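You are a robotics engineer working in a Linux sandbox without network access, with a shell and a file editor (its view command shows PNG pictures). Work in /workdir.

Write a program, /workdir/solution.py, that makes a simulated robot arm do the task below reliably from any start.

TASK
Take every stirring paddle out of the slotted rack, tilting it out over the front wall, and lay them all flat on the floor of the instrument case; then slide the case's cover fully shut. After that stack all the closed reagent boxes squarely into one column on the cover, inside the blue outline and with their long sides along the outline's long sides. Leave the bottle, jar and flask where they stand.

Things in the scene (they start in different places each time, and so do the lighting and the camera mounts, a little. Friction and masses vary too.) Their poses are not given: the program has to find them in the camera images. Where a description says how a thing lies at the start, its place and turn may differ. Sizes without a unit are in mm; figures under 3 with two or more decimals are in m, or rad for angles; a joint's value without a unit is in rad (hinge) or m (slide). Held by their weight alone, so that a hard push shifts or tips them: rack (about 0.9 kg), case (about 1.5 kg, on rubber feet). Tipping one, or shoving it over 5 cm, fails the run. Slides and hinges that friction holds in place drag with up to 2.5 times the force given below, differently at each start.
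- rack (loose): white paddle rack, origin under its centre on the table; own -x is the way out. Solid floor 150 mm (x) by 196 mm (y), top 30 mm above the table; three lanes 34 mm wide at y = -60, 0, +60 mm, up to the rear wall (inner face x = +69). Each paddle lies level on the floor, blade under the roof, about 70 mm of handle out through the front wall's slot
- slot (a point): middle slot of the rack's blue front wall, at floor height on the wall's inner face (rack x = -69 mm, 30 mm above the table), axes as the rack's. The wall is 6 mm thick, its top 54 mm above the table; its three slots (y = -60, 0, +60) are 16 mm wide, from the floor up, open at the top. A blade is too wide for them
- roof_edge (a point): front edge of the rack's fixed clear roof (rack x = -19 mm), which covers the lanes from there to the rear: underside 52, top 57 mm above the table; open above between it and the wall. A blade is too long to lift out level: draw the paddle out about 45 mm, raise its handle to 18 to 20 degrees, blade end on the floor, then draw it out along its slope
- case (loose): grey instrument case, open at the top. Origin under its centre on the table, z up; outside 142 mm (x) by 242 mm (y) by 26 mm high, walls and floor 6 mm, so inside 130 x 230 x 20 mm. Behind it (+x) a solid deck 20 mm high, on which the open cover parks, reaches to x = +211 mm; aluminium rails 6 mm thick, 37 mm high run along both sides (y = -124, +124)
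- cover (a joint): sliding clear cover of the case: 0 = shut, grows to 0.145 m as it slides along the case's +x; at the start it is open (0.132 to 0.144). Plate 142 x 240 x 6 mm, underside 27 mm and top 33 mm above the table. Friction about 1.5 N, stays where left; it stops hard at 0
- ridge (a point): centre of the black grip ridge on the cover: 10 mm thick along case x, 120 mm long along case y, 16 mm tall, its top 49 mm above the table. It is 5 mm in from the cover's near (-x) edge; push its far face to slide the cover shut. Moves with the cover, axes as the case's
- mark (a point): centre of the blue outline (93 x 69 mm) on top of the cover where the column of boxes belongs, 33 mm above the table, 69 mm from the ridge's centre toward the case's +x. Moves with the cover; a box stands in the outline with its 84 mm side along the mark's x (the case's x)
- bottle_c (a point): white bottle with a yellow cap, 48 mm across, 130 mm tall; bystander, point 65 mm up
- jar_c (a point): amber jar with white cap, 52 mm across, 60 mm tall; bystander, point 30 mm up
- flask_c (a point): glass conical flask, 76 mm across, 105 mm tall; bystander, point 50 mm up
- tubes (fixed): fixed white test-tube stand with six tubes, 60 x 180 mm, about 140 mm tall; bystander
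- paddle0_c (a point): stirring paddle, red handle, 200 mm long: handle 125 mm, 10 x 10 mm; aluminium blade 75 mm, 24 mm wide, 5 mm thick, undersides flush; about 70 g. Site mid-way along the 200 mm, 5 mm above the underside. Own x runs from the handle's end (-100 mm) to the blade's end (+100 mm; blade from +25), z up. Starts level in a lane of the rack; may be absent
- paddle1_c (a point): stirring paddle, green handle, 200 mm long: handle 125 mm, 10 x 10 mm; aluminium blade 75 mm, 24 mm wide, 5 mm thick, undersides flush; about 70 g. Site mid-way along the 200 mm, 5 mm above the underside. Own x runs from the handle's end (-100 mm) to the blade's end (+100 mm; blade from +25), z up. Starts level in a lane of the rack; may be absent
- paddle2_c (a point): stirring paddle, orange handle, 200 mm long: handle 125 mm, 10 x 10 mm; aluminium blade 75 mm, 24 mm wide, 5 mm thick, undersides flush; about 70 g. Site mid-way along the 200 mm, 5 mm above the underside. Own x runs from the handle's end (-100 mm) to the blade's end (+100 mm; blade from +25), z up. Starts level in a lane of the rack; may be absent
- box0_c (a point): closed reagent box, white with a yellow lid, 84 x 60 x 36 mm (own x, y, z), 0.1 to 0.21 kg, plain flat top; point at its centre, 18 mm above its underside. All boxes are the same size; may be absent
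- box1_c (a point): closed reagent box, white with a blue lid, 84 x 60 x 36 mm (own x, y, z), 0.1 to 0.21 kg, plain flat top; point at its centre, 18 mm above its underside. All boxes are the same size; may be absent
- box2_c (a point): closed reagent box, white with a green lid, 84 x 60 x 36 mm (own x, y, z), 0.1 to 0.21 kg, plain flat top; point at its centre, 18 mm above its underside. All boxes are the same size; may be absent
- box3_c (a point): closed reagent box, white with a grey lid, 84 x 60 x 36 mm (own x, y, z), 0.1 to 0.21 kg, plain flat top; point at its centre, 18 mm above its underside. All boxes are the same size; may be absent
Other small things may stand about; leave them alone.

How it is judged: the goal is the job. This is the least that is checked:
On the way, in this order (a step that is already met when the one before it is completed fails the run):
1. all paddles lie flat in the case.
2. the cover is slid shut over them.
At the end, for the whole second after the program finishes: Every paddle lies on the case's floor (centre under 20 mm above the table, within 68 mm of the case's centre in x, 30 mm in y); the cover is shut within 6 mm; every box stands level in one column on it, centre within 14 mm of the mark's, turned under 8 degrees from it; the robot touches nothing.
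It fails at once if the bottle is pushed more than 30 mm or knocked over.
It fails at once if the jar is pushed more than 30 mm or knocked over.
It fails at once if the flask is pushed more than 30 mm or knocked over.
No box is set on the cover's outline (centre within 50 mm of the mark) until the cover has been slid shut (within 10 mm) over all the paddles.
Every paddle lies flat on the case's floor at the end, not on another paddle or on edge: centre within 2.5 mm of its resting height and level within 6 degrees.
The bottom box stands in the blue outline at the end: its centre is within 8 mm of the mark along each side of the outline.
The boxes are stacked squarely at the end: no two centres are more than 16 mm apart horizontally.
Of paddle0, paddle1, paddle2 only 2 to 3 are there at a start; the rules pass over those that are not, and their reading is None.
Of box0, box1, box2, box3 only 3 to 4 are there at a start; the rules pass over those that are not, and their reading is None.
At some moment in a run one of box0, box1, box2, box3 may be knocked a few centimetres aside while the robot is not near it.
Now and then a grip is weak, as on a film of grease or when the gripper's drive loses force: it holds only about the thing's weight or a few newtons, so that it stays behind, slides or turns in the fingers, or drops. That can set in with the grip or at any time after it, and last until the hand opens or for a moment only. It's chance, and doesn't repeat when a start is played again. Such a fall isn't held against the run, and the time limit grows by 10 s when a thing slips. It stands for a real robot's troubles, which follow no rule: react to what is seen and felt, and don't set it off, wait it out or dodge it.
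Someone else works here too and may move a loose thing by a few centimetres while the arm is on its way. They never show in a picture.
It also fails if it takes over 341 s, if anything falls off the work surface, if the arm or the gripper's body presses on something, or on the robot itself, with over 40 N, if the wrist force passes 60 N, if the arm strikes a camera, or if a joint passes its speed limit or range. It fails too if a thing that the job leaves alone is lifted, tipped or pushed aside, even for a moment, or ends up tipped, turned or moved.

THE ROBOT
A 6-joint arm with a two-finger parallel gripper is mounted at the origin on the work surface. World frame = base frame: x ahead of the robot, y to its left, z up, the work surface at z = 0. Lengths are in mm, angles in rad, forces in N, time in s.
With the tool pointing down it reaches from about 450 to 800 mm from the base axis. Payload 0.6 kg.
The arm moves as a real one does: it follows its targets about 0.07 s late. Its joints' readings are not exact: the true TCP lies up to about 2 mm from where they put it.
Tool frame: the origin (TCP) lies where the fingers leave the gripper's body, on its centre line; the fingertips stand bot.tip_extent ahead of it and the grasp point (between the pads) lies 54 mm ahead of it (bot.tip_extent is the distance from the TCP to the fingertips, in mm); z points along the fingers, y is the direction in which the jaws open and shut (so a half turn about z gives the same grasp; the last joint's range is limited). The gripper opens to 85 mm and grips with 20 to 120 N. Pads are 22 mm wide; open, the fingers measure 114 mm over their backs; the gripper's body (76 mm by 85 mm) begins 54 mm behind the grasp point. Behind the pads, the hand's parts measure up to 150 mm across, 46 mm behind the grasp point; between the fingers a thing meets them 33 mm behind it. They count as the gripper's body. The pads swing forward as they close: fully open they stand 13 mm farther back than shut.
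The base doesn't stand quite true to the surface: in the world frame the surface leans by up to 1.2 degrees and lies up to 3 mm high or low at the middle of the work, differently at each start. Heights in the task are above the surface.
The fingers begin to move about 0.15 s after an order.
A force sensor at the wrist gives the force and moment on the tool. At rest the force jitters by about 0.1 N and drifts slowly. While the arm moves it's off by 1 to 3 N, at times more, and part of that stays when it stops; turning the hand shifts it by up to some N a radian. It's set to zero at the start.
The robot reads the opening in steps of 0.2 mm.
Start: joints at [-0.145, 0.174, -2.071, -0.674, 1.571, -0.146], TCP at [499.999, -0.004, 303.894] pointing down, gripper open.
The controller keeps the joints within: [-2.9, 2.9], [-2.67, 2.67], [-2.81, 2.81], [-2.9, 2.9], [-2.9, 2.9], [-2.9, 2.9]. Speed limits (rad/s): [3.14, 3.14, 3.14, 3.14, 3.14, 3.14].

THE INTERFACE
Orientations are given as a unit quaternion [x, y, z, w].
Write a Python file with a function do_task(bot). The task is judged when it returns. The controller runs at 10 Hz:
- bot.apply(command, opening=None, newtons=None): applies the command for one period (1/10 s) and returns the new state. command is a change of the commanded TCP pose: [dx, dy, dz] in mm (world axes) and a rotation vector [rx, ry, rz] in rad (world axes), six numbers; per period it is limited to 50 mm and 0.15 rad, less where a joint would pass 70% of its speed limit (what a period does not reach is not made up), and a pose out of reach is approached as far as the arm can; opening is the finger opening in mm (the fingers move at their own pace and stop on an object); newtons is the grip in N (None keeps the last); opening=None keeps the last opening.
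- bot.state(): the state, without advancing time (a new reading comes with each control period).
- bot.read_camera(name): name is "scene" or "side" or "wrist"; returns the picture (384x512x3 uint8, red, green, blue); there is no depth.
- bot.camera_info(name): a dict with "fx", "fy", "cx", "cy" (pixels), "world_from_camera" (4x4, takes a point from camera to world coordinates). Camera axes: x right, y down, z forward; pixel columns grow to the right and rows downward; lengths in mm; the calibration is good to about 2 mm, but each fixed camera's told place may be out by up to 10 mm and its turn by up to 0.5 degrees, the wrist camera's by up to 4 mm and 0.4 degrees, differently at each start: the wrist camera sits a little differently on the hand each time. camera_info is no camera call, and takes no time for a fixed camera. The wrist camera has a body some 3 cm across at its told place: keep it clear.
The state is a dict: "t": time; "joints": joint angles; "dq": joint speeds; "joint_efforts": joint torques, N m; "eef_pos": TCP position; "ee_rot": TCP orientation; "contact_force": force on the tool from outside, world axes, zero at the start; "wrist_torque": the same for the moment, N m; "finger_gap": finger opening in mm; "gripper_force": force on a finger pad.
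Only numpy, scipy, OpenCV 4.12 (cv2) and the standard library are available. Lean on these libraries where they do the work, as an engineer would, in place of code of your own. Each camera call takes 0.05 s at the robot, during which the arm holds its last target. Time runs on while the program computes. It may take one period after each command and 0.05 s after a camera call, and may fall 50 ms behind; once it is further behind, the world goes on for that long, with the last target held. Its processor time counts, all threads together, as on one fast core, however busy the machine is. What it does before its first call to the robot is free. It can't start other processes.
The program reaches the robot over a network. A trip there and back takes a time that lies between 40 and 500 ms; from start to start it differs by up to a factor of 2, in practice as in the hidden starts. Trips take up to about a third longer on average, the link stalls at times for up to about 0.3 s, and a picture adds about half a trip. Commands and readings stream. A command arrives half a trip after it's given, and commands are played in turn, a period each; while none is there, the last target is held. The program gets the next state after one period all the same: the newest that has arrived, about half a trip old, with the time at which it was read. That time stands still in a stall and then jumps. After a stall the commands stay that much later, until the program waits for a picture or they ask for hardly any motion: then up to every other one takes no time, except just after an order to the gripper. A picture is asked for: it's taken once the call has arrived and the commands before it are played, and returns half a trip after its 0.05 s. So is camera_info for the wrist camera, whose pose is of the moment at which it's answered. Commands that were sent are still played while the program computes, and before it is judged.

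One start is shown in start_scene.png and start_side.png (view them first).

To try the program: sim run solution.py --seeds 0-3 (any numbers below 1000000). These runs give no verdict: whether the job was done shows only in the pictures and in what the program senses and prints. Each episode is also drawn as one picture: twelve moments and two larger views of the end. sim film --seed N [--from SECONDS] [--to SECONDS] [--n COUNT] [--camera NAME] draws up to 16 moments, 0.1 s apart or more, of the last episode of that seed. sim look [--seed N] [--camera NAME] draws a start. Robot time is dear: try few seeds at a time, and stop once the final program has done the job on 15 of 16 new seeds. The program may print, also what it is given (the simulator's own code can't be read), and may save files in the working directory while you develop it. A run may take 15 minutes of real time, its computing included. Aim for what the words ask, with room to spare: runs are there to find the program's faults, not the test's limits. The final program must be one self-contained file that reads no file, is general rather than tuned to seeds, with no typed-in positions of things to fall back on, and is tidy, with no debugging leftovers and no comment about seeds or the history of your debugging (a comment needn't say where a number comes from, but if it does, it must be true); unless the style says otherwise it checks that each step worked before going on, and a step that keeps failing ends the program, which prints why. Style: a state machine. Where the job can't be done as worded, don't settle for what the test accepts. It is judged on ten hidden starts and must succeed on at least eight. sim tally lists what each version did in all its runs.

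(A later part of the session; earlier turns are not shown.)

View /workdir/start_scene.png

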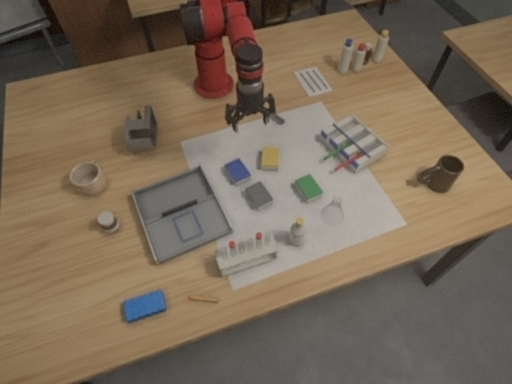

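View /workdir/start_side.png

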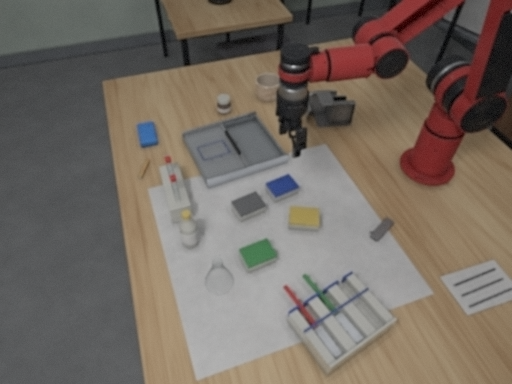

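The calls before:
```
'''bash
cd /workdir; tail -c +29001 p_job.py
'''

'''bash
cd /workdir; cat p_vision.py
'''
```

```text
until the cover meets its stop."""
        self.arm.fingers(0, PADDLE_GRIP, wait=False)
        if not self.track_cover(self.look(self.cover @ pose(-10), 300)):
            return self.retry(self.check_cover, "the cover is not where it was")
        contact = self.cover @ pose(-64 + 11, 0, COVER_TOP + 5)  # the ridge's far face and half a pad
        inward = -self.cover[:3, 0]
        self.arm.travel(contact @ pose(12, 0, 17), 0, settle=False)
        if self.arm.move(contact @ pose(12), speed=PROBE, limit=5, settle=False):
            if self.travel < 20:
                self.arm.move(contact @ pose(3), speed=SLOW / 2)
                stop = self.arm.feel(inward, self.travel + 7, 4.8)
            else:
                # Once the cover slides, any force above its drag is the stop or a jam.
                self.arm.move(contact @ pose(-5), speed=SLOW / 2, limit=12)
                stop = self.arm.feel(inward, self.travel - 13, 2.5, SLOW)
                if stop is None:
                    stop = self.arm.feel(inward, 14, 2.0)
            self.report(f"  DBG stop {stop is not None} {(inv(contact) @ self.arm.hand)[0, 3] + self.travel:.1f}")
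        moved = np.clip((inv(contact) @ self.arm.hand)[0, 3], -self.travel, 0)
        self.arm.move(self.arm.hand @ pose(6), self.arm.hand @ pose(6, 0, 30), speed=SLOW, settle=False)
        self.cover, self.travel = self.cover @ pose(moved), self.travel + moved
        return self.check_cover

    def measure_travel(self):
        """Looks how far the cover is open. Returns whether it could be seen."""
        view = self.look(self.case @ pose(70, 35), max(380, self.seat[2, 3] + 280), np.pi / 2)
        self.hide_column(view)
        if not self.track_cover(view):
            return False
        self.travel = cover_travel(self.cal, [view], self.cover, max(self.travel - 10, -3), self.travel + 16)
        self.report(f"  the cover is open {max(self.travel, 0):.1f} mm")
        return True

    def check_cover(self):
        if not self.measure_travel():
            return self.retry(self.check_cover, "the cover is not in sight", 2)
        if self.travel > 2.5:
            return self.retry(self.shut_cover, "the cover is not shut", 2)
        self.travel = 0.0
        self.setbacks.clear()
        return self.find_boxes

    # ---- states: boxes

    def spot_boxes(self, views, heights):
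        """The boxes that are not in the column, by lid colour. Those above the table may lean."""
        best = {}
        for view, z in itertools.product(views, heights):
            for score, guess in search(self.cal, view, LID_RIM, pose(z=z), turns(90, 5), count=7):
                centre = guess[None, :3, 3]
                on_furniture = min(outside(centre, self.case, (-71, 211), (-127, 127)),
                                   outside(centre, self.rack, (-75, 75), (-98, 98))) < 20
                phantom = sum(apart(guess, T) < 15 for T in self.phantoms) >= (2 if score > 0.5 else 1)
                if score < 0.38 or z == 0 and on_furniture or phantom or not 350 < norm(centre) < MAX_REACH:
                    continue
                fit = refine(self.cal, [view], LID, guess, (20, 20, 10, 0.3, 0.3, 0.3) if z else FLAT, pivot=(0, 0, 36))
                colour = lid_colour(self.cal, view, fit.pose)
                if fit.good(0.6, 0.85) and colour not in self.column:
                    self.report(f"  DBG spot {colour} {score:.2f} {coords(fit.pose)} {fit.seen:.2f} {fit.match:.2f} {fit.contrast:.1f}")
                    if score * fit.contrast > best.get(colour, (0,))[0]:
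                        best[colour] = score * fit.contrast, fit.pose
        return {colour: T for colour, (_, T) in best.items()}

    def hide_column(self, view):
        if self.column:
            height = BOX_HEIGHT * len(self.column)
            view.hide(self.cal.project(view, self.cover @ pose(z=COVER_TOP), BOX_CORNERS * (1, 1, height / BOX_HEIGHT)))

    def find_boxes(self):
        """Sweeps the table for the boxes that are not in the column yet."""
        self.arm.fingers(85, wait=False)
        views = list(self.sweep())
        self.boxes = self.spot_boxes(views, (0,))
        lost = self.real - set(self.column) - set(self.boxes) | self.fallen
        if lost:
            raised = self.spot_boxes(views, (10, 22, 35))
            self.boxes.update({colour: raised[colour] for colour in lost & set(raised)})
            self.fallen |= lost
        if self.boxes:
            return self.next_box
        if len(self.column) < max(3, len(self.real)):
            return self.retry(self.find_boxes, "a box is not in sight, or does not lie lid up", 1)
        return self.finish

    def next_box(self):
        """Picks a box that has fallen, as it may lie on others, or else the one with the most room."""
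        if not self.boxes:
            return self.find_boxes if len(self.column) < 4 else self.finish
        self.colour = max(self.boxes, key=lambda colour: (colour in self.fallen, self.plan_box_grasp(self.boxes[colour], colour)[0]))
        return self.sight_fallen_box if self.colour in self.fallen else self.sight_box

    def plan_box_grasp(self, box, colour):
        """The room beside the fingers, the opening, and the hand's pose in the frame of the box."""
        things = self.obstacles(colour)
        # Far out, the hand leans back to keep the camera away from the tall things that may stand there.
        # Close in, it leans out so that the arm need not fold so far.
        lean = np.interp(norm(box[:2, 3]), (400, 455, 590, 640), (-0.25, 0, 0, 0.2))
        lean *= np.cos(yaw_of(box) - np.arctan2(box[1, 3], box[0, 3]))
        options = []
        for opening, x in itertools.product((78, 72, 67), (0, -8, 8, -16, 16, -24, 24)):
            room = min(finger_room(box @ pose(x, 0, 12, pitch=-lean), opening, things), (opening - 60) / 2)
            options.append((room - abs(x) / 10, room, opening, x))
            if room >= 9:
                break
        _, room, opening, x = max(options)
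        return room, opening, pose(x, 0, 10, pitch=-lean)

    def facing_out(self, box):
        """The box's pose with its x pointing the way the outline's does, rather than against it."""
        return box if abs(wrap(yaw_of(box) - yaw_of(self.cover))) <= np.pi / 2 else box @ pose(yaw=np.pi)

    def fit_box(self, view, colour, guess):
        """The fit of a lid at the guess or, if it is not there, near it. None if it is nowhere."""
        def right(fit, match):
            return fit.good(0.15, match) and lid_colour(self.cal, view, fit.pose) == colour

        fit = refine(self.cal, [view], LID, guess)
        if right(fit, 0.72):
            return fit
        fits = [refine(self.cal, [view], LID, T) for _, T in search(self.cal, view, LID_RIM, guess, turns(45, 5), 70, 3)]
        return best_fit(fit for fit in fits if fit.seen > 0.4 and right(fit, 0.8))

    def sight_box(self):
        """Looks at the chosen box and its neighbours from close above."""
        before = self.boxes[self.colour]
        view = self.look(pose(*before[:2, 3]) @ pose(15, 40 * sum(apart(before, T) < 15 for T in self.phantoms)),
                         before[2, 3] + 305)
        for colour, guess in self.boxes.items():
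            fit = self.fit_box(view, colour, guess)
            if fit and fit.seen > 0.5:
                self.boxes[colour] = self.facing_out(fit.pose)
            elif colour == self.colour:
                self.phantoms.append(before)
                return self.retry(self.find_boxes, f"the {colour} box is not where it was")
        if apart(before, self.boxes[self.colour]) > 15:
            return self.retry(self.next_box, f"the {self.colour} box has been moved")
        self.real.add(self.colour)
        return self.grasp_box

    def sight_fallen_box(self):
        """Finds the height and lean of a box from two views."""
        guess = self.boxes[self.colour]
        views = [self.look(pose(*guess[:2, 3]) @ pose(25, y), max(guess[2, 3] + 310, self.clearance + 145)) for y in (-50, 50)]
        T = search(self.cal, views[0], LID_RIM, upright(guess), turns(15, 5), 25)[0][1]
        fit = fit_free(self.cal, views, LID, T, (3, 18, 34), ((0, 0), (0.3, 0), (-0.3, 0), (0, 0.35), (0, -0.35)),
                       (20, 20, 20, 0.3, 0.4, 0.4), (0, 0, 36))
        self.report(f"  DBG fallen {coords(fit.pose)} {fit.seen:.2f} {fit.match:.2f} {fit.contrast:.1f}")
        if not fit.good(0.6, 0.7) or lid_colour(self.cal, views[0], fit.pose) != self.colour:
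            self.phantoms.append(guess)
            return self.retry(self.find_boxes, f"the fallen {self.colour} box cannot be made out")
        self.boxes[self.colour] = self.facing_out(fit.pose)
        return self.grasp_box

    def grasp_box(self):
        box = self.boxes[self.colour]
        again = self.sight_fallen_box if self.colour in self.fallen else self.sight_box
        room, self.opening, grasp = self.plan_box_grasp(box, self.colour)
        self.report(f"  DBG box {self.colour} room {room:.1f} open {self.opening} {coords(grasp)} at {coords(box)}")
        if room < 0.5:
            return self.retry(self.drag_box, "the fingers have no room beside a box")
        self.held = inv(grasp)
        self.arm.fingers(self.opening, BOX_GRIP, wait=False)
        self.arm.travel(box @ pose(z=40) @ grasp, max(box[2, 3] + 110, self.clearance - 20))
        fit = refine(self.cal, [self.arm.picture()], LID, box, (5, 5, 2, 0.05, 0, 0), (10, 5, 3))
        self.report(f"  DBG hover {coords(inv(box) @ fit.pose)} {fit.seen:.2f} {fit.match:.2f}")
        if not fit.good(0.15, 0.5) or apart(fit.pose, box) > 4:
            return self.retry(again, "the box is no longer under the hand")
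        self.arm.move(box @ pose(z=24) @ grasp, speed=SLOW, settle=False)
        if not (self.arm.move(box @ pose(z=12) @ grasp, speed=PROBE, limit=5, settle=False)
                and self.arm.move(box @ grasp, speed=SLOW / 2, limit=6)):
            self.let_go(self.opening)
            return self.retry(again, "the fingers met something beside the box")
        self.arm.fingers(0, BOX_GRIP)
        if BOX_GAP < self.arm.gap < 63 and self.arm.feeble:
            self.report("  the grip is feeble: gripping again")
            self.arm.fingers(self.opening)
            self.arm.fingers(0, BOX_GRIP)
        if not BOX_GAP < self.arm.gap < 63:
            self.let_go(self.opening)
            return self.retry(again, "the fingers did not close on the box")
        return self.lift_box

    def drag_box(self):
        """Presses on the lid of a box that is hemmed in and drags it to where the fingers have room."""
        box = self.boxes[self.colour]
        things = self.obstacles(self.colour)
        walls = [thing[:3] for thing in things if thing[3] > box[2, 3] + 3]
        rim = [(x, y, 0) for x in np.linspace(-42, 42, 7) for y in np.linspace(-30, 30, 5)]

        def overlap(T):
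            return max([0.0] + [-outside(apply(T, rim), *wall) for wall in walls])

        def merit(shift):
            T = pose(*shift) @ box
            blocked = max(overlap(pose(*shift * k) @ box) for k in (0.3, 0.6, 1)) > overlap(box) + 1.5
            remote = norm(T[:2, 3]) > max(norm(box[:2, 3]) + 5, MID_REACH + 60) or norm(T[:2, 3]) < MIN_REACH - 30
            if blocked or remote:
                return -np.inf
            return min(self.plan_box_grasp(T, self.colour)[0], 6) - norm(shift) / 40

        shift = max((length * np.array([np.cos(a), np.sin(a)]) for length in (25, 55, 100)
                     for a in yaw_of(box) + np.radians(np.arange(0, 360, 45))), key=merit)
        self.report(f"  DBG drag {shift} {merit(shift):.1f}")
        tips = [handy(upright(box @ pose(0, y, BOX_HEIGHT)) @ pose(yaw=yaw)) for y in (0, -15, 15) for yaw in (0, np.pi / 2)]
        tip = max(tips, key=lambda T: min(finger_room(T, 0, things), 5))
        self.arm.fingers(0, BOX_GRIP, wait=False)
        if self.touch(tip, 12) is not None:
            pressing = pose(z=-0.5) @ self.arm.hand
            self.arm.move(pressing, pose(*shift) @ pressing, speed=SLOW / 2, limit=20)
            self.boxes[self.colour] = pose(*(self.arm.hand - pressing)[:2, 3]) @ box
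        self.arm.rise(self.clearance)
        self.arm.fingers(85, wait=False)
        return self.sight_fallen_box if self.colour in self.fallen else self.sight_box

    def held_box(self, view):
        """The box's pose in the hand's frame as the picture shows it, or None if it is gone."""
        if self.arm.gap < BOX_GAP:
            return None
        hand = self.seen_hand(view)
        pivot = apply(inv(self.held), (0, 0, 15))
        fits = []
        for sunk, pitch in itertools.product((0, 7, 14), (0, -0.25, 0.25)):
            guess = hand @ self.held @ pose(*pivot, pitch=pitch) @ pose(*-pivot - (0, 0, sunk))
            fits.append(refine(self.cal, [view], LID, guess, (5, 2, 8, 0.01, 0.1, 0), (8, 5, 3), pivot))
            if fits[0].good(0.1, 0.75):
                break
        fit = best_fit(fit for fit in fits if fit.good(0.1, 0.7))
        # The fingers still hold it, so a lid that does not show clearly is taken to be where it was.
        return inv(hand) @ fit.pose if fit else self.held

    def lift_box(self):
        """Lifts the box a little and checks that it came along unmoved."""
        self.move_held(pose(z=25) @ self.boxes[self.colour], speed=SLOW, gap=BOX_GAP)
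        held = self.held_box(self.arm.picture())
        self.report(f"  DBG held box {None if held is None else coords(inv(self.held) @ held)} f={self.arm.state['gripper_force']:.0f}")
        if held is None or self.arm.feeble or norm((inv(self.held) @ held)[:3, 3]) > 7:
            self.held = self.held if held is None else held
            return self.retry(self.put_back, "the box slips in the fingers", 6)
        return self.carry_box

    def put_back(self):
        """Sets the held box down where it came from."""
        box = self.boxes[self.colour]
        if self.arm.gap > BOX_GAP:
            self.arm.travel(pose(z=18) @ box @ inv(self.held), self.arm.hand[2, 3], CARRY)
            self.arm.feel((0, 0, -1), 24, 3.0, PROBE)
        self.let_go(self.opening)
        if apart(box, self.cover) < 45:  # it came from the top of the column
            del self.boxes[self.colour]
            self.column.append(self.colour)
        return self.check_column if self.column else self.next_box

    def lose_box(self):
        del self.boxes[self.colour]
        self.fallen.add(self.colour)
        self.let_go(85)
        self.report("  the box has dropped")
        return self.retry(self.check_drop, "boxes keep dropping", 6)

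    def check_drop(self):
        """A box that drops over the column may well land on it."""
        if apart(self.arm.hand, self.cover) < 60:
            self.column.append(self.colour)
            self.fallen.discard(self.colour)
        return self.check_column

    def carry_box(self):
        """Takes the box to just above its seat, and checks box and column from there."""
        start, seat = upright(self.arm.hand @ self.held), self.seat
        low = pose(z=max(0, 62 - start[2, 3])) @ start
        near = low.copy()
        near[:2, 3] += (seat - low)[:2, 3] * max(0, 1 - 130 / max(apart(seat, low), 1))
        near[2, 3] = max(low[2, 3], seat[2, 3] + 32)
        if apart(near, low) < 50:
            low[2, 3] = near[2, 3]
        # From here the far end of the seat shows, and a box that drops still lands on it.
        watch = seat @ pose(-20 - self.held[0, 3], 0, 44)
        self.arm.move(low @ inv(self.held), near @ inv(self.held), watch, speed=CARRY, gap=BOX_GAP)
        view = self.arm.picture()
        held = self.held_box(view)
        if held is None:
            return self.lose_box()
        self.note_slip(held)
        view.hide(self.cal.project(view, self.seen_hand(view) @ held, BOX_CORNERS))
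        if self.column:
            fit = self.fit_box(view, self.column[-1], self.top)
            self.report(f"  DBG top {fit and (coords(inv(self.top) @ fit.pose), round(fit.seen, 2), round(fit.match, 2), round(fit.contrast, 1))}")
            # A grey lid may hardly show against the cover, so failing to see its edges proves nothing.
            moved = apart(fit.pose, self.top) > 5 and fit.contrast > 9 if fit else self.column[-1] != "grey"
        else:
            fit = refine(self.cal, [view], OUTLINE + RAILS, self.cover)
            self.report(f"  DBG outline {coords(inv(self.cover) @ fit.pose)} {fit.seen:.2f} {fit.match:.2f}")
            moved = not Fit(self.cal, [view], OUTLINE, fit.pose).good(0.15, 0.7) or apart(fit.pose, self.cover) > 5
        if moved:
            self.retry(None, "the box's seat has been moved")
            return self.sight_seat
        return self.set_box

    def sight_seat(self):
        """Finds the case afresh from higher up. If the column does not stand on the mark, the box goes back."""
        self.arm.move(within_reach(self.seat @ pose(-60, -90, 130)), speed=CARRY, gap=BOX_GAP)
        view = self.arm.picture()
        view.hide(self.cal.project(view, self.seen_hand(view) @ self.held, BOX_CORNERS))
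        if not self.track_cover(view):
            return self.put_back
        if self.column:
            below = self.seat @ pose(z=-BOX_HEIGHT)
            fit = self.fit_box(view, self.column[-1], below)
            if not fit or apart(fit.pose, below) > 5.5:
                return self.put_back
            self.top = fit.pose
        return self.set_box if self.arm.gap > BOX_GAP else self.lose_box()

    def set_box(self):
        seat = self.seat
        self.move_held(pose(z=max(28, (self.arm.hand @ self.held - seat)[2, 3] - 20)) @ seat, pose(z=20) @ seat,
                       speed=CARRY / 2, settle=False)
        self.move_held(pose(z=5) @ seat, speed=0.4 * SLOW, limit=5)
        touch = self.arm.feel((0, 0, -1), (self.arm.hand @ self.held - seat)[2, 3] + 7, 2.5)
        self.report(f"  DBG set {touch is not None} {(self.arm.hand @ self.held - seat)[2, 3]:.1f}")
        self.let_go(80)
        del self.boxes[self.colour]
        self.fallen.discard(self.colour)
        self.column.append(self.colour)
        return self.check_column

    def check_column(self):
        """Checks that the top box stands squarely over the mark, and has it set again if not."""
        self.arm.fingers(85, wait=False)
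        if not self.column:
            self.track_cover(self.look(self.cover @ pose(-5), 330))
            return self.find_boxes if self.fallen - set(self.boxes) else self.next_box
        for x, y in ((-5, 0), (30, 90), (30, -90)):
            view = self.look(self.cover @ pose(x, y), self.seat[2, 3] + 270)
            around = copy.copy(view)
            self.hide_column(around)
            self.track_cover(around)
            place = self.seat @ pose(z=-BOX_HEIGHT)
            fit = self.fit_box(view, self.column[-1], place)
            self.report(f"  DBG column {fit and (coords(inv(place) @ fit.pose), round(fit.seen, 2), round(fit.match, 2), round(fit.contrast, 1))}")
            if fit and fit.seen > 0.5:
                break
        else:
            self.fallen.add(self.column.pop())
            return self.retry(self.check_column, "the top box is not on the column")
        self.top = self.facing_out(fit.pose)
        if apart(self.top, place) > 5.5 or abs(yaw_of(inv(place) @ self.top)) > np.radians(4):
            self.colour = self.column.pop()
            self.boxes[self.colour] = self.top
            self.top = place @ pose(z=-BOX_HEIGHT)
            return self.retry(self.grasp_box, "the top box stands off the mark")
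        return self.find_boxes if self.fallen - set(self.boxes) else self.next_box

    def finish(self):
        """Checks that the cover has stayed shut under the column."""
        if self.measure_travel() and self.travel > 6:
            raise Failure("the cover has slid open under the column")
        self.report(f"done: {len(self.paddles)} paddles in the shut case, {len(self.column)} boxes stacked on it")


def do_task(bot):
    job = Job(bot)
    try:
        job.run()
    except Failure as failure:
        job.report(f"giving up: {failure}")
        job.arm.rise(job.clearance, SLOW, settle=True)
```

```text
# --------------------------------------------------------------------------- geometry

def pose(x=0.0, y=0.0, z=0.0, yaw=0.0, pitch=0.0, roll=0.0):
    """A 4x4 pose. A positive pitch lowers the own +x end."""
    T = np.eye(4)
    T[:3, :3] = Rotation.from_euler("ZYX", [yaw, pitch, roll]).as_matrix()
    T[:3, 3] = x, y, z
    return T


def coords(T):
    """The arguments of pose() that give T."""
    return np.r_[T[:3, 3], Rotation.from_matrix(T[:3, :3]).as_euler("ZYX")]


def apply(T, points):
    return np.asarray(points, float) @ T[:3, :3].T + T[:3, 3]


def upright(T):
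    """The pose without its pitch and roll."""
    return pose(*coords(T)[:4])


def yaw_of(T):
    return np.arctan2(T[1, 0], T[0, 0])


def apart(A, B):
    """The horizontal distance between two poses."""
    return norm(A[:2, 3] - B[:2, 3])


def turns(limit, step=4):
    """Angles from -limit to limit degrees, in rad."""
    return np.radians(np.arange(-limit, limit + 0.1, step))


def outside(points, T, xs, ys):
    """The least horizontal distance of the points from a rectangle in T's frame; negative inside it."""
    p = apply(inv(T), points)[:, :2]
    beyond = np.maximum([xs[0], ys[0]] - p, p - [xs[1], ys[1]])
    return (norm(np.maximum(beyond, 0), axis=1) + np.minimum(beyond.max(axis=1), 0)).min()


def wrap(angle, period=2 * np.pi):
    return (angle + period / 2) % period - period / 2


# --------------------------------------------------------------------------- models

class Block:
    """A cuboid of a thing, and the picture feature in which its silhouette shows."""

    def __init__(self, feature, xs, ys, zs, hidden=None):
        self.feature = feature
        self.hidden = hidden  # what does not show: both x "ends", the +x "end", or only that end's "foot"
        self.lo, self.hi = np.sort(np.array([xs, ys, zs], float), axis=1).T

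    def edge(self, along, corner):
        """Points on the line through corner that runs along an axis, and its direction at each."""
        count = int(np.clip((self.hi[along] - self.lo[along]) / 4, 3, 30))
        points = np.tile(corner, (count, 1))
        points[:, along] = np.linspace(self.lo[along] + 2, self.hi[along] - 2, count)
        return np.c_[points, np.tile(np.eye(3)[along], (count, 1))]

    def outline(self, eye):
        """The edges that bound the block as seen from eye."""
        edges = []
        for along, a, b in ((0, 1, 2), (1, 0, 2), (2, 0, 1)):
            for sides in itertools.product((False, True), repeat=2):
                high = np.insert(sides, along, False)
                faces_eye = np.where(high, eye > self.hi, eye < self.lo)
                hidden = {"ends": along > 0, "end": high[0], "foot": high[0] and not high[2]}.get(self.hidden)
                if faces_eye[a] != faces_eye[b] and not hidden and self.hi[along] - self.lo[along] >= 5:
                    edges.append(self.edge(along, np.where(high, self.hi, self.lo)))
        return np.vstack(edges + [np.empty((0, 6))])

    @staticmethod
    def response(profiles):
        """How strongly each place of a profile, taken inward in half pixels, looks like the edge."""
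        slopes = profiles[:, 5:-3] - profiles[:, 3:-5]
        return norm(slopes, axis=2) if slopes.ndim == 3 else slopes


class Strip(Block):
    """A block too thin to show two edges: it is found by its centre line."""

    def outline(self, eye):
        return self.edge(np.argmax(self.hi - self.lo), (self.lo + self.hi) / 2)

    @staticmethod
    def response(profiles):
        return profiles[:, 4:-4] - (profiles[:, :-8] + profiles[:, 8:]) / 2


def frame(feature, half_x, half_y, z):
    """Four 3 mm strips that make a rectangle of the given outer size."""
    return [strip for s in (-1, 1) for strip in (
        Strip(feature, (s * half_x, s * (half_x - 3)), (3 - half_y, half_y - 3), (z, z)),
        Strip(feature, (3 - half_x, half_x - 3), (s * half_y, s * (half_y - 3)), (z, z)))]


# Each model's origin lies in the plane that the thing stands on; the cover's lies under the mark.
RACK = [Strip("blue", (-19, -15), (-98, 98), (54, 58))] + [
    Block("blue", (-75, -69), ys, (30, 54), hidden="foot") for ys in ((-98, -68), (-52, -8), (8, 52), (68, 98))]
OUTLINE = frame("blue", 46.5, 34.5, 33)
RIDGE = [Block("dark", (-74, -64), (-60, 60), (33, 49))]
RAILS = [Block("colour", (-75, 55), (s * 121, s * 127), (37, 37)) for s in (-1, 1)]
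COVER = OUTLINE + RIDGE + RAILS
OPEN_END = RIDGE + [Block("colour", (-205, -85), (s * 121, s * 127), (37, 37)) for s in (-1, 1)]
LID = [Block("colour", (-41.75, 41.75), (-29.75, 29.75), (36, 36))]
BOX_CORNERS = np.array(list(itertools.product((-42, 42), (-30, 30), (0, 36))))
LID_RIM = frame("edge", 43.5, 31.5, 36)
# Only the upper part of a handle's sides shows its colour.
HANDLES = {tint: [Block(tint, (-100, 25), (-5, 5), (4, 10))] for tint in ("warm", "green")}
HANDLE_ENDS = {tint: [Block(tint, (-100, 5), (-5, 5), (4, 10), hidden="end")] for tint in HANDLES}
PADDLE_CORNERS = np.array([(x, side * y, 5) for x, y in ((-100, 5), (25, 12), (100, 12)) for side in (-1, 1)])
BLADE = [Block("colour", (25, 100), (-12, 12), (5, 5))]


# --------------------------------------------------------------------------- vision

class Calibration:
    """The wrist camera's lens and mount, and the work surface's pose in the base frame."""

    def __init__(self, info, tool):
        self.focal = np.array([info["fx"], info["fy"]])
        self.centre = np.array([info["cx"], info["cy"]])
        self.mount = inv(tool) @ np.array(info["world_from_camera"])
        self.table = np.eye(4)

    def corrected(self, d):
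        """A copy changed by d: the mount's shift and turn, the table's height and lean, the zoom."""
        new = copy.copy(self)
        new.mount = pose(*d[:3]) @ self.mount @ pose(0, 0, 0, *d[3:6])
        new.table = self.table @ pose(MID_REACH, 0, d[6], 0, *d[7:9]) @ pose(-MID_REACH)
        new.focal = self.focal * (1 + d[9])
        return new

    def camera(self, view):
        """The camera's pose in the table frame."""
        return inv(self.table) @ view.tool @ self.mount

    def project(self, view, T, points):
        p = apply(inv(self.camera(view)) @ T, points)
        return p[:, :2] / np.maximum(p[:, 2:], 1.0) * self.focal + self.centre

    def homography(self, view, T):
        """Takes points of T's xy plane to pixels."""
        K = np.array([[self.focal[0], 0, self.centre[0]], [0, self.focal[1], self.centre[1]], [0, 0, 1]])
        return K @ (inv(self.camera(view)) @ T)[:3, [0, 1, 3]]

    def on_plane(self, view, pixel, z):
        """The point at height z that shows at a pixel."""
        p = np.linalg.solve(self.homography(view, pose(z=z)), [*pixel, 1.0])
        return p[:2] / p[2]


class View:
    """A wrist picture with the tool's pose at that moment."""

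    def __init__(self, image, tool):
        self.tool = tool
        self.rgb = cv2.GaussianBlur(image.astype(np.float32), (0, 0), 0.6)
        r, g, b = cv2.split(self.rgb)
        self.free = self._free_of_fingers(self.rgb.max(axis=2))
        dx, dy = (cv2.Sobel(self.rgb, -1, *order) / 8 for order in ((1, 0), (0, 1)))
        warm = 80 * np.log((r + 15) / (g + 15))
        self.features = {"colour": self.rgb, "blue": b - (r + g) / 2, "warm": warm, "green": -warm,
                         "dark": -(r + g + b) / 3,
                         "edge": np.minimum(np.sqrt((dx ** 2 + dy ** 2).sum(axis=2)), 14)}

    @staticmethod
    def _free_of_fingers(value):
        """False on the fingers: the black things that enter the picture from below."""
        black = (value < 50).astype(np.uint8)
        black[:222] = 0
        black = cv2.morphologyEx(black, cv2.MORPH_CLOSE, np.ones((15, 21), np.uint8))
        _, labels = cv2.connectedComponents(black)
        fingers = np.isin(labels, labels[-1][labels[-1] > 0])
        fingers = np.maximum.accumulate(fingers, axis=0)
        free = cv2.dilate(fingers.astype(np.uint8), np.ones((17, 19), np.uint8)) == 0
        free[:3] = free[-3:] = free[:, :3] = free[:, -3:] = False
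        return free

    def hide(self, pixels):
        """Leaves the pixels' convex hull out of what the picture shows."""
        hull = cv2.convexHull(np.rint(pixels).astype(np.int32))
        covered = cv2.fillConvexPoly(np.zeros(self.free.shape, np.uint8), hull, 1)
        self.free = self.free & (cv2.dilate(covered, np.ones((11, 11), np.uint8)) == 0)

    def shows(self, pixels):
        u, v = np.rint(pixels).astype(int).T
        return self.free[np.clip(v, 0, self.free.shape[0] - 1), np.clip(u, 0, self.free.shape[1] - 1)]

    def sample(self, feature, pixels):
        """A feature's values at a 2-D array of pixel positions."""
        return cv2.remap(self.features[feature], pixels.astype(np.float32), None, cv2.INTER_LINEAR,
                         borderMode=cv2.BORDER_REPLICATE)


def search(cal, view, blocks, guess, yaws, radius=None, count=1):
    """Correlates the blocks' top faces with the picture, rectified at their height, for each yaw.

    Only the blocks that show in the first one's feature count.
    Looks within radius of the guessed pose, or else in the whole picture at the guess's height.
    Returns up to count distinct (score, pose) pairs, the best first.
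    """
    cell, margin = 2.0, 9.0
    blocks = [block for block in blocks if block.feature == blocks[0].feature]
    top = max(block.hi[2] for block in blocks)
    lo = np.min([block.lo[:2] for block in blocks], axis=0) - margin
    hi = np.max([block.hi[:2] for block in blocks], axis=0) + margin
    size = np.ceil((hi - lo) / cell).astype(int) + 1
    fine = np.zeros(size[::-1] * 4, np.float32)
    for block in blocks:
        (x0, y0), (x1, y1) = np.rint((np.array([block.lo[:2], block.hi[:2]]) - lo) / cell * 4 + 2).astype(int)
        fine[y0:y1, x0:x1] = 1
    template = cv2.GaussianBlur(cv2.resize(fine, tuple(size), interpolation=cv2.INTER_AREA), (0, 0), 0.8)

    if radius is None:
        z = guess[2, 3]
        guess = pose(*cal.on_plane(view, (256, 160), z + top), z)
        radius = 0.75 * (cal.camera(view)[2, 3] - z - top)
    steps = int(radius / cell)
    image = view.features[blocks[0].feature]
    fill = float(np.median(image[::8, ::8]))
    image = cv2.GaussianBlur(np.where(view.free, image, np.float32(fill)), (0, 0), 0.8)
    # A faint chequer keeps the correlation low where the picture is featureless.
    chequer = (np.indices(size[::-1] + 2 * steps).sum(axis=0) % 2).astype(np.float32) * 3
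    to_plane = np.array([[cell, 0, lo[0] - steps * cell], [0, cell, lo[1] - steps * cell], [0, 0, 1]])
    found = []
    for yaw in yaws:
        T = guess @ pose(yaw=yaw)
        flat = cv2.warpPerspective(image, cal.homography(view, T @ pose(z=top)) @ to_plane, tuple(size + 2 * steps),
                                   flags=cv2.INTER_LINEAR | cv2.WARP_INVERSE_MAP, borderValue=fill)
        scores = cv2.matchTemplate(flat + chequer, template, cv2.TM_CCOEFF_NORMED)
        for _ in range(count):
            _, score, _, spot = cv2.minMaxLoc(scores)
            found.append((score, T @ pose(*(np.array(spot) - steps) * cell)))
            cv2.circle(scores, spot, 8, -1, -1)
    best = []
    for score, T in sorted(found, key=lambda f: -f[0]):
        if len(best) < count and all(apart(T, other) > 20 for _, other in best):
            best.append((score, T))
    return best


class Edges:
    """The picture edges that lie within reach pixels of a model's silhouette."""

    def __init__(self, cal, view, blocks, T, reach):
        self.view = view
        eye = (inv(T) @ cal.camera(view))[:3, 3]
        offsets = np.arange(-reach - 2.5, reach + 2.75, 0.5)
        inner = offsets[5:-5]
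        self.total = self.shown = 0
        rows = [np.empty((0, 8))]
        for block in blocks:
            points, directions = np.split(block.outline(eye), 2, axis=1)
            if not len(points):
                continue
            pixels = cal.project(view, T, points)
            normals = (cal.project(view, T, points + directions) - pixels)[:, ::-1] * [1, -1]
            normals /= norm(normals, axis=1, keepdims=True) + 1e-9
            inward = cal.project(view, T, [(block.lo + block.hi) / 2]) - pixels
            normals[(normals * inward).sum(axis=1) < 0] *= -1
            response = block.response(view.sample(block.feature, pixels[:, None] + offsets[:, None] * normals[:, None]))
            left, mid, right = response[:, :-2], response[:, 1:-1], response[:, 2:]
            peaks = np.where((mid > left) & (mid >= right), mid, 0)
            pick = np.argmax(peaks / (1 + (inner / reach) ** 2), axis=1)
            left, mid, right = (a[np.arange(len(pick)), pick] for a in (left, peaks, right))
            shift = inner[pick] + 0.25 * (right - left) / np.maximum(2 * mid - left - right, 1e-3)
            shown = view.shows(pixels)
            self.total += len(points)
            self.shown += int(shown.sum())
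            rows.append(np.c_[points, pixels + shift[:, None] * normals, normals, mid][shown & (mid > 2.5)])
        self.points, self.pixels, self.normals, self.strengths = np.split(np.vstack(rows), [3, 5, 7], axis=1)
        # A handle's sides mirror their surroundings, so its seeming width is not to be trusted.
        self.slack = 2.0 if blocks[0].feature in HANDLES else 0.0

    def misfit(self, cal, T):
        """The distance of each edge from the model's, in pixels."""
        distances = ((cal.project(self.view, T, self.points) - self.pixels) * self.normals).sum(axis=1)
        return distances - np.clip(distances.sum() / max(len(distances), 1), -self.slack, self.slack)


def robust(misfit, scale):
    """Residuals whose squares give Cauchy's loss."""
    return np.sign(misfit) * scale * np.sqrt(np.log1p((misfit / scale) ** 2))


class Fit:
    """A model's pose, the share of its edges that is seen, the share of those that match, and how sharply."""

    def __init__(self, cal, views, blocks, T):
        edges = [Edges(cal, view, blocks, T, 3) for view in views]
        shown = sum(e.shown for e in edges)
        self.pose = T
        self.seen = shown / sum(e.total for e in edges)
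        matched = np.vstack([e.strengths[abs(e.misfit(cal, T)) < 1.5] for e in edges])
        self.match = len(matched) / max(shown, 1)
        self.contrast = np.minimum(matched, 20).sum() / max(shown, 1)

    def good(self, seen, match):
        return self.seen >= seen and self.match >= match


FLAT = (20, 20, 0, 0.3, 0, 0)
ANY_HEIGHT = (20, 20, 8, 0.3, 0, 0)


def refine(cal, views, blocks, guess, spread=FLAT, reaches=(5, 3, 2), pivot=(0, 0, 0)):
    """Fits a model's edges to the views. spread says how far each of pose()'s arguments may be out."""
    basis = np.diag(spread)[:, np.array(spread) > 0]
    before, after = guess @ pose(*pivot), inv(pose(*pivot))

    def moved(p):
        return before @ pose(*basis @ p) @ after

    def misfit(p, edges, scale):
        T = moved(p)
        return np.concatenate([robust(e.misfit(cal, T), scale) for e in edges] + [2 * p])

    x = np.zeros(basis.shape[1])
    for reach in reaches:
        edges = [Edges(cal, view, blocks, moved(x), reach) for view in views]
        x = least_squares(misfit, x, args=(edges, reach / 2), max_nfev=8).x
    return Fit(cal, views, blocks, moved(x))


def best_fit(fits):
    return max(fits, key=lambda fit: fit.contrast * fit.seen ** 0.25, default=None)


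def fit_free(cal, views, blocks, guess, heights, leans, spread, pivot):
    """Fits a thing of unknown height and lean, for which the first view gave a level guess."""
    eye = cal.camera(views[0])[:3, 3]
    centre = apply(guess, pivot)
    fits = []
    for z, (pitch, roll) in itertools.product(heights, leans):
        point = eye + (centre - eye) * (eye[2] - z - pivot[2]) / (eye[2] - centre[2])
        T = pose(*point, yaw_of(guess), pitch, roll) @ inv(pose(*pivot))
        fits.append(refine(cal, views, blocks, T, spread, (12, 6, 3), pivot))
    return best_fit(fits)


def adjust(cal, sightings):
    """Bundle adjustment of mount, lens and table, and of each thing's pose.

    A sighting is a model and a list of (view, rough pose) pairs.
    """
    spread = np.array([3, 3, 0.05, 0.005, 0.005, 0.005, 8, 0.02, 0.02, 0.003])
    starts = [pose(*seen[-1][1][:2, 3], 0, yaw_of(seen[-1][1])) for _, seen in sightings]

    def unpack(p):
        return cal.corrected(p[:10] * spread), [
            T @ pose(dx, dy, 0, turn / 100) for T, (dx, dy, turn) in zip(starts, p[10:].reshape(-1, 3))]

    def misfit(p, edges, scale):
        new, poses = unpack(p)
        return np.concatenate([robust(e.misfit(new, poses[i]), scale) for i, e in edges] + [2 * p[:10]])

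    # At first the views disagree, so each one's edges are found by a fit of its own.
    edges = [(i, Edges(cal, view, blocks, refine(cal, [view], blocks, T, ANY_HEIGHT, (8, 5, 3)).pose, 2))
             for i, (blocks, seen) in enumerate(sightings) for view, T in seen]
    x = np.zeros(10 + 3 * len(sightings))
    for scale in (5.0, 1.0, 0.7):
        x = least_squares(misfit, x, args=(edges, scale), max_nfev=15, x_scale="jac").x
        new, poses = unpack(x)
        edges = [(i, Edges(new, e.view, sightings[i][0], poses[i], 3)) for i, e in edges]
    return new, poses


def cover_travel(cal, views, cover, least, most):
    """How far the cover is open, from the edges of the case's end walls, deck and rails."""
    travels = np.arange(least, most, 0.5)
    walls = np.outer((-1, 1), np.linspace(70, 112, 16)).ravel()
    rails = np.outer((-1, 1), (123, 124, 125)).ravel()
    score = np.zeros(len(travels))
    for x, ys, z, weight in ((-71, walls, 26, 2), (-65, walls, 26, 1), (65, walls, 26, 1), (71, walls, 26, 1),
                             (211, walls, 20, 2), (-71, rails, 37, 1), (211, rails, 37, 1)):
        steps = []
        for view in views:
            sides = []
            for side in (-1.2, 1.2):
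                grid = np.stack(np.broadcast_arrays(x + side - MARK_X - travels[:, None], ys, z), axis=-1)
                pixels = cal.project(view, cover, grid.reshape(-1, 3))
                sides.append(view.sample("colour", pixels.reshape(len(travels), -1, 2)))
            unseen = ~view.shows(pixels).reshape(len(travels), -1)
            steps.append(np.ma.array(norm(sides[1] - sides[0], axis=2), mask=unseen))
        strength = np.ma.median(np.ma.hstack(steps), axis=1).filled(0)
        score += weight * np.log(3 + 15 * np.tanh(strength / 15))
    return travels[np.argmax(score)]


def paddle_in_hand(cal, view, tint, expected, grip):
    """The pose of a paddle that may have turned about its point grip, or slid; None if it does not show.

    The turn shows as parallax in the handle's sides, and the slide in where the handle's colour ends.
    """
    toward = 1 if (inv(expected) @ cal.camera(view))[1, 3] > 0 else -1  # the way along it that the camera sees
    length = 25 - grip[0] if toward > 0 else 100 + grip[0]
    stretch = [Block(tint, grip[0] + toward * np.array([14, max(length - 8, 30)]), (-5, 5), (4, 10), hidden="ends")]
    fits = []
    for pitch in (0, 0.2, 0.45, 0.7, 1.0, 1.3, -0.25, -0.6, -1.0):
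        guess = expected @ pose(*grip, pitch=pitch) @ pose(*-grip)
        fits.append(refine(cal, [view], stretch, guess, (0, 0.7, 0.7, 0.002, 0.2, 0), (10, 5, 3), grip))
        if fits[0].good(0.2, 0.8):
            break
    fit = best_fit(fit for fit in fits if fit.good(0.15, 0.6))
    if fit is None:
        return None
    reach = np.arange(length - 30, length + 50, 0.5)
    pixels = cal.project(view, fit.pose, np.c_[grip[0] + toward * reach, 0 * reach, 0 * reach + 10])
    shown = view.shows(pixels)
    if shown.sum() < 30:
        return fit.pose
    colour = view.sample(tint, pixels[shown][None])[0]
    drops = np.convolve(colour, np.repeat([-1, 1], 8) / 8, "valid")
    if drops.max() > 0.35 * np.median(colour[:15]):
        return fit.pose @ pose(toward * (reach[shown][np.argmax(drops) + 8] - length))
    return fit.pose @ pose(toward * max(reach[shown][-1] - length, 0))


def lid_colour(cal, view, box):
    """The name of the lid's colour."""
    grid = np.stack(np.broadcast_arrays(np.linspace(-34, 34, 9)[:, None], np.linspace(-22, 22, 7), 36), axis=-1)
    pixels = cal.project(view, box, grid.reshape(-1, 3))
    pixels = pixels[view.shows(pixels)]
    if not len(pixels):
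        return None
    r, g, b = np.median(view.sample("colour", pixels[None])[0], axis=0)
    tints = {"yellow": min(r, g) - b - 8, "blue": b - max(r, g), "green": g - max(r, b), "grey": 0.12 * (r + g + b) / 3}
    return max(tints, key=tints.get)
```

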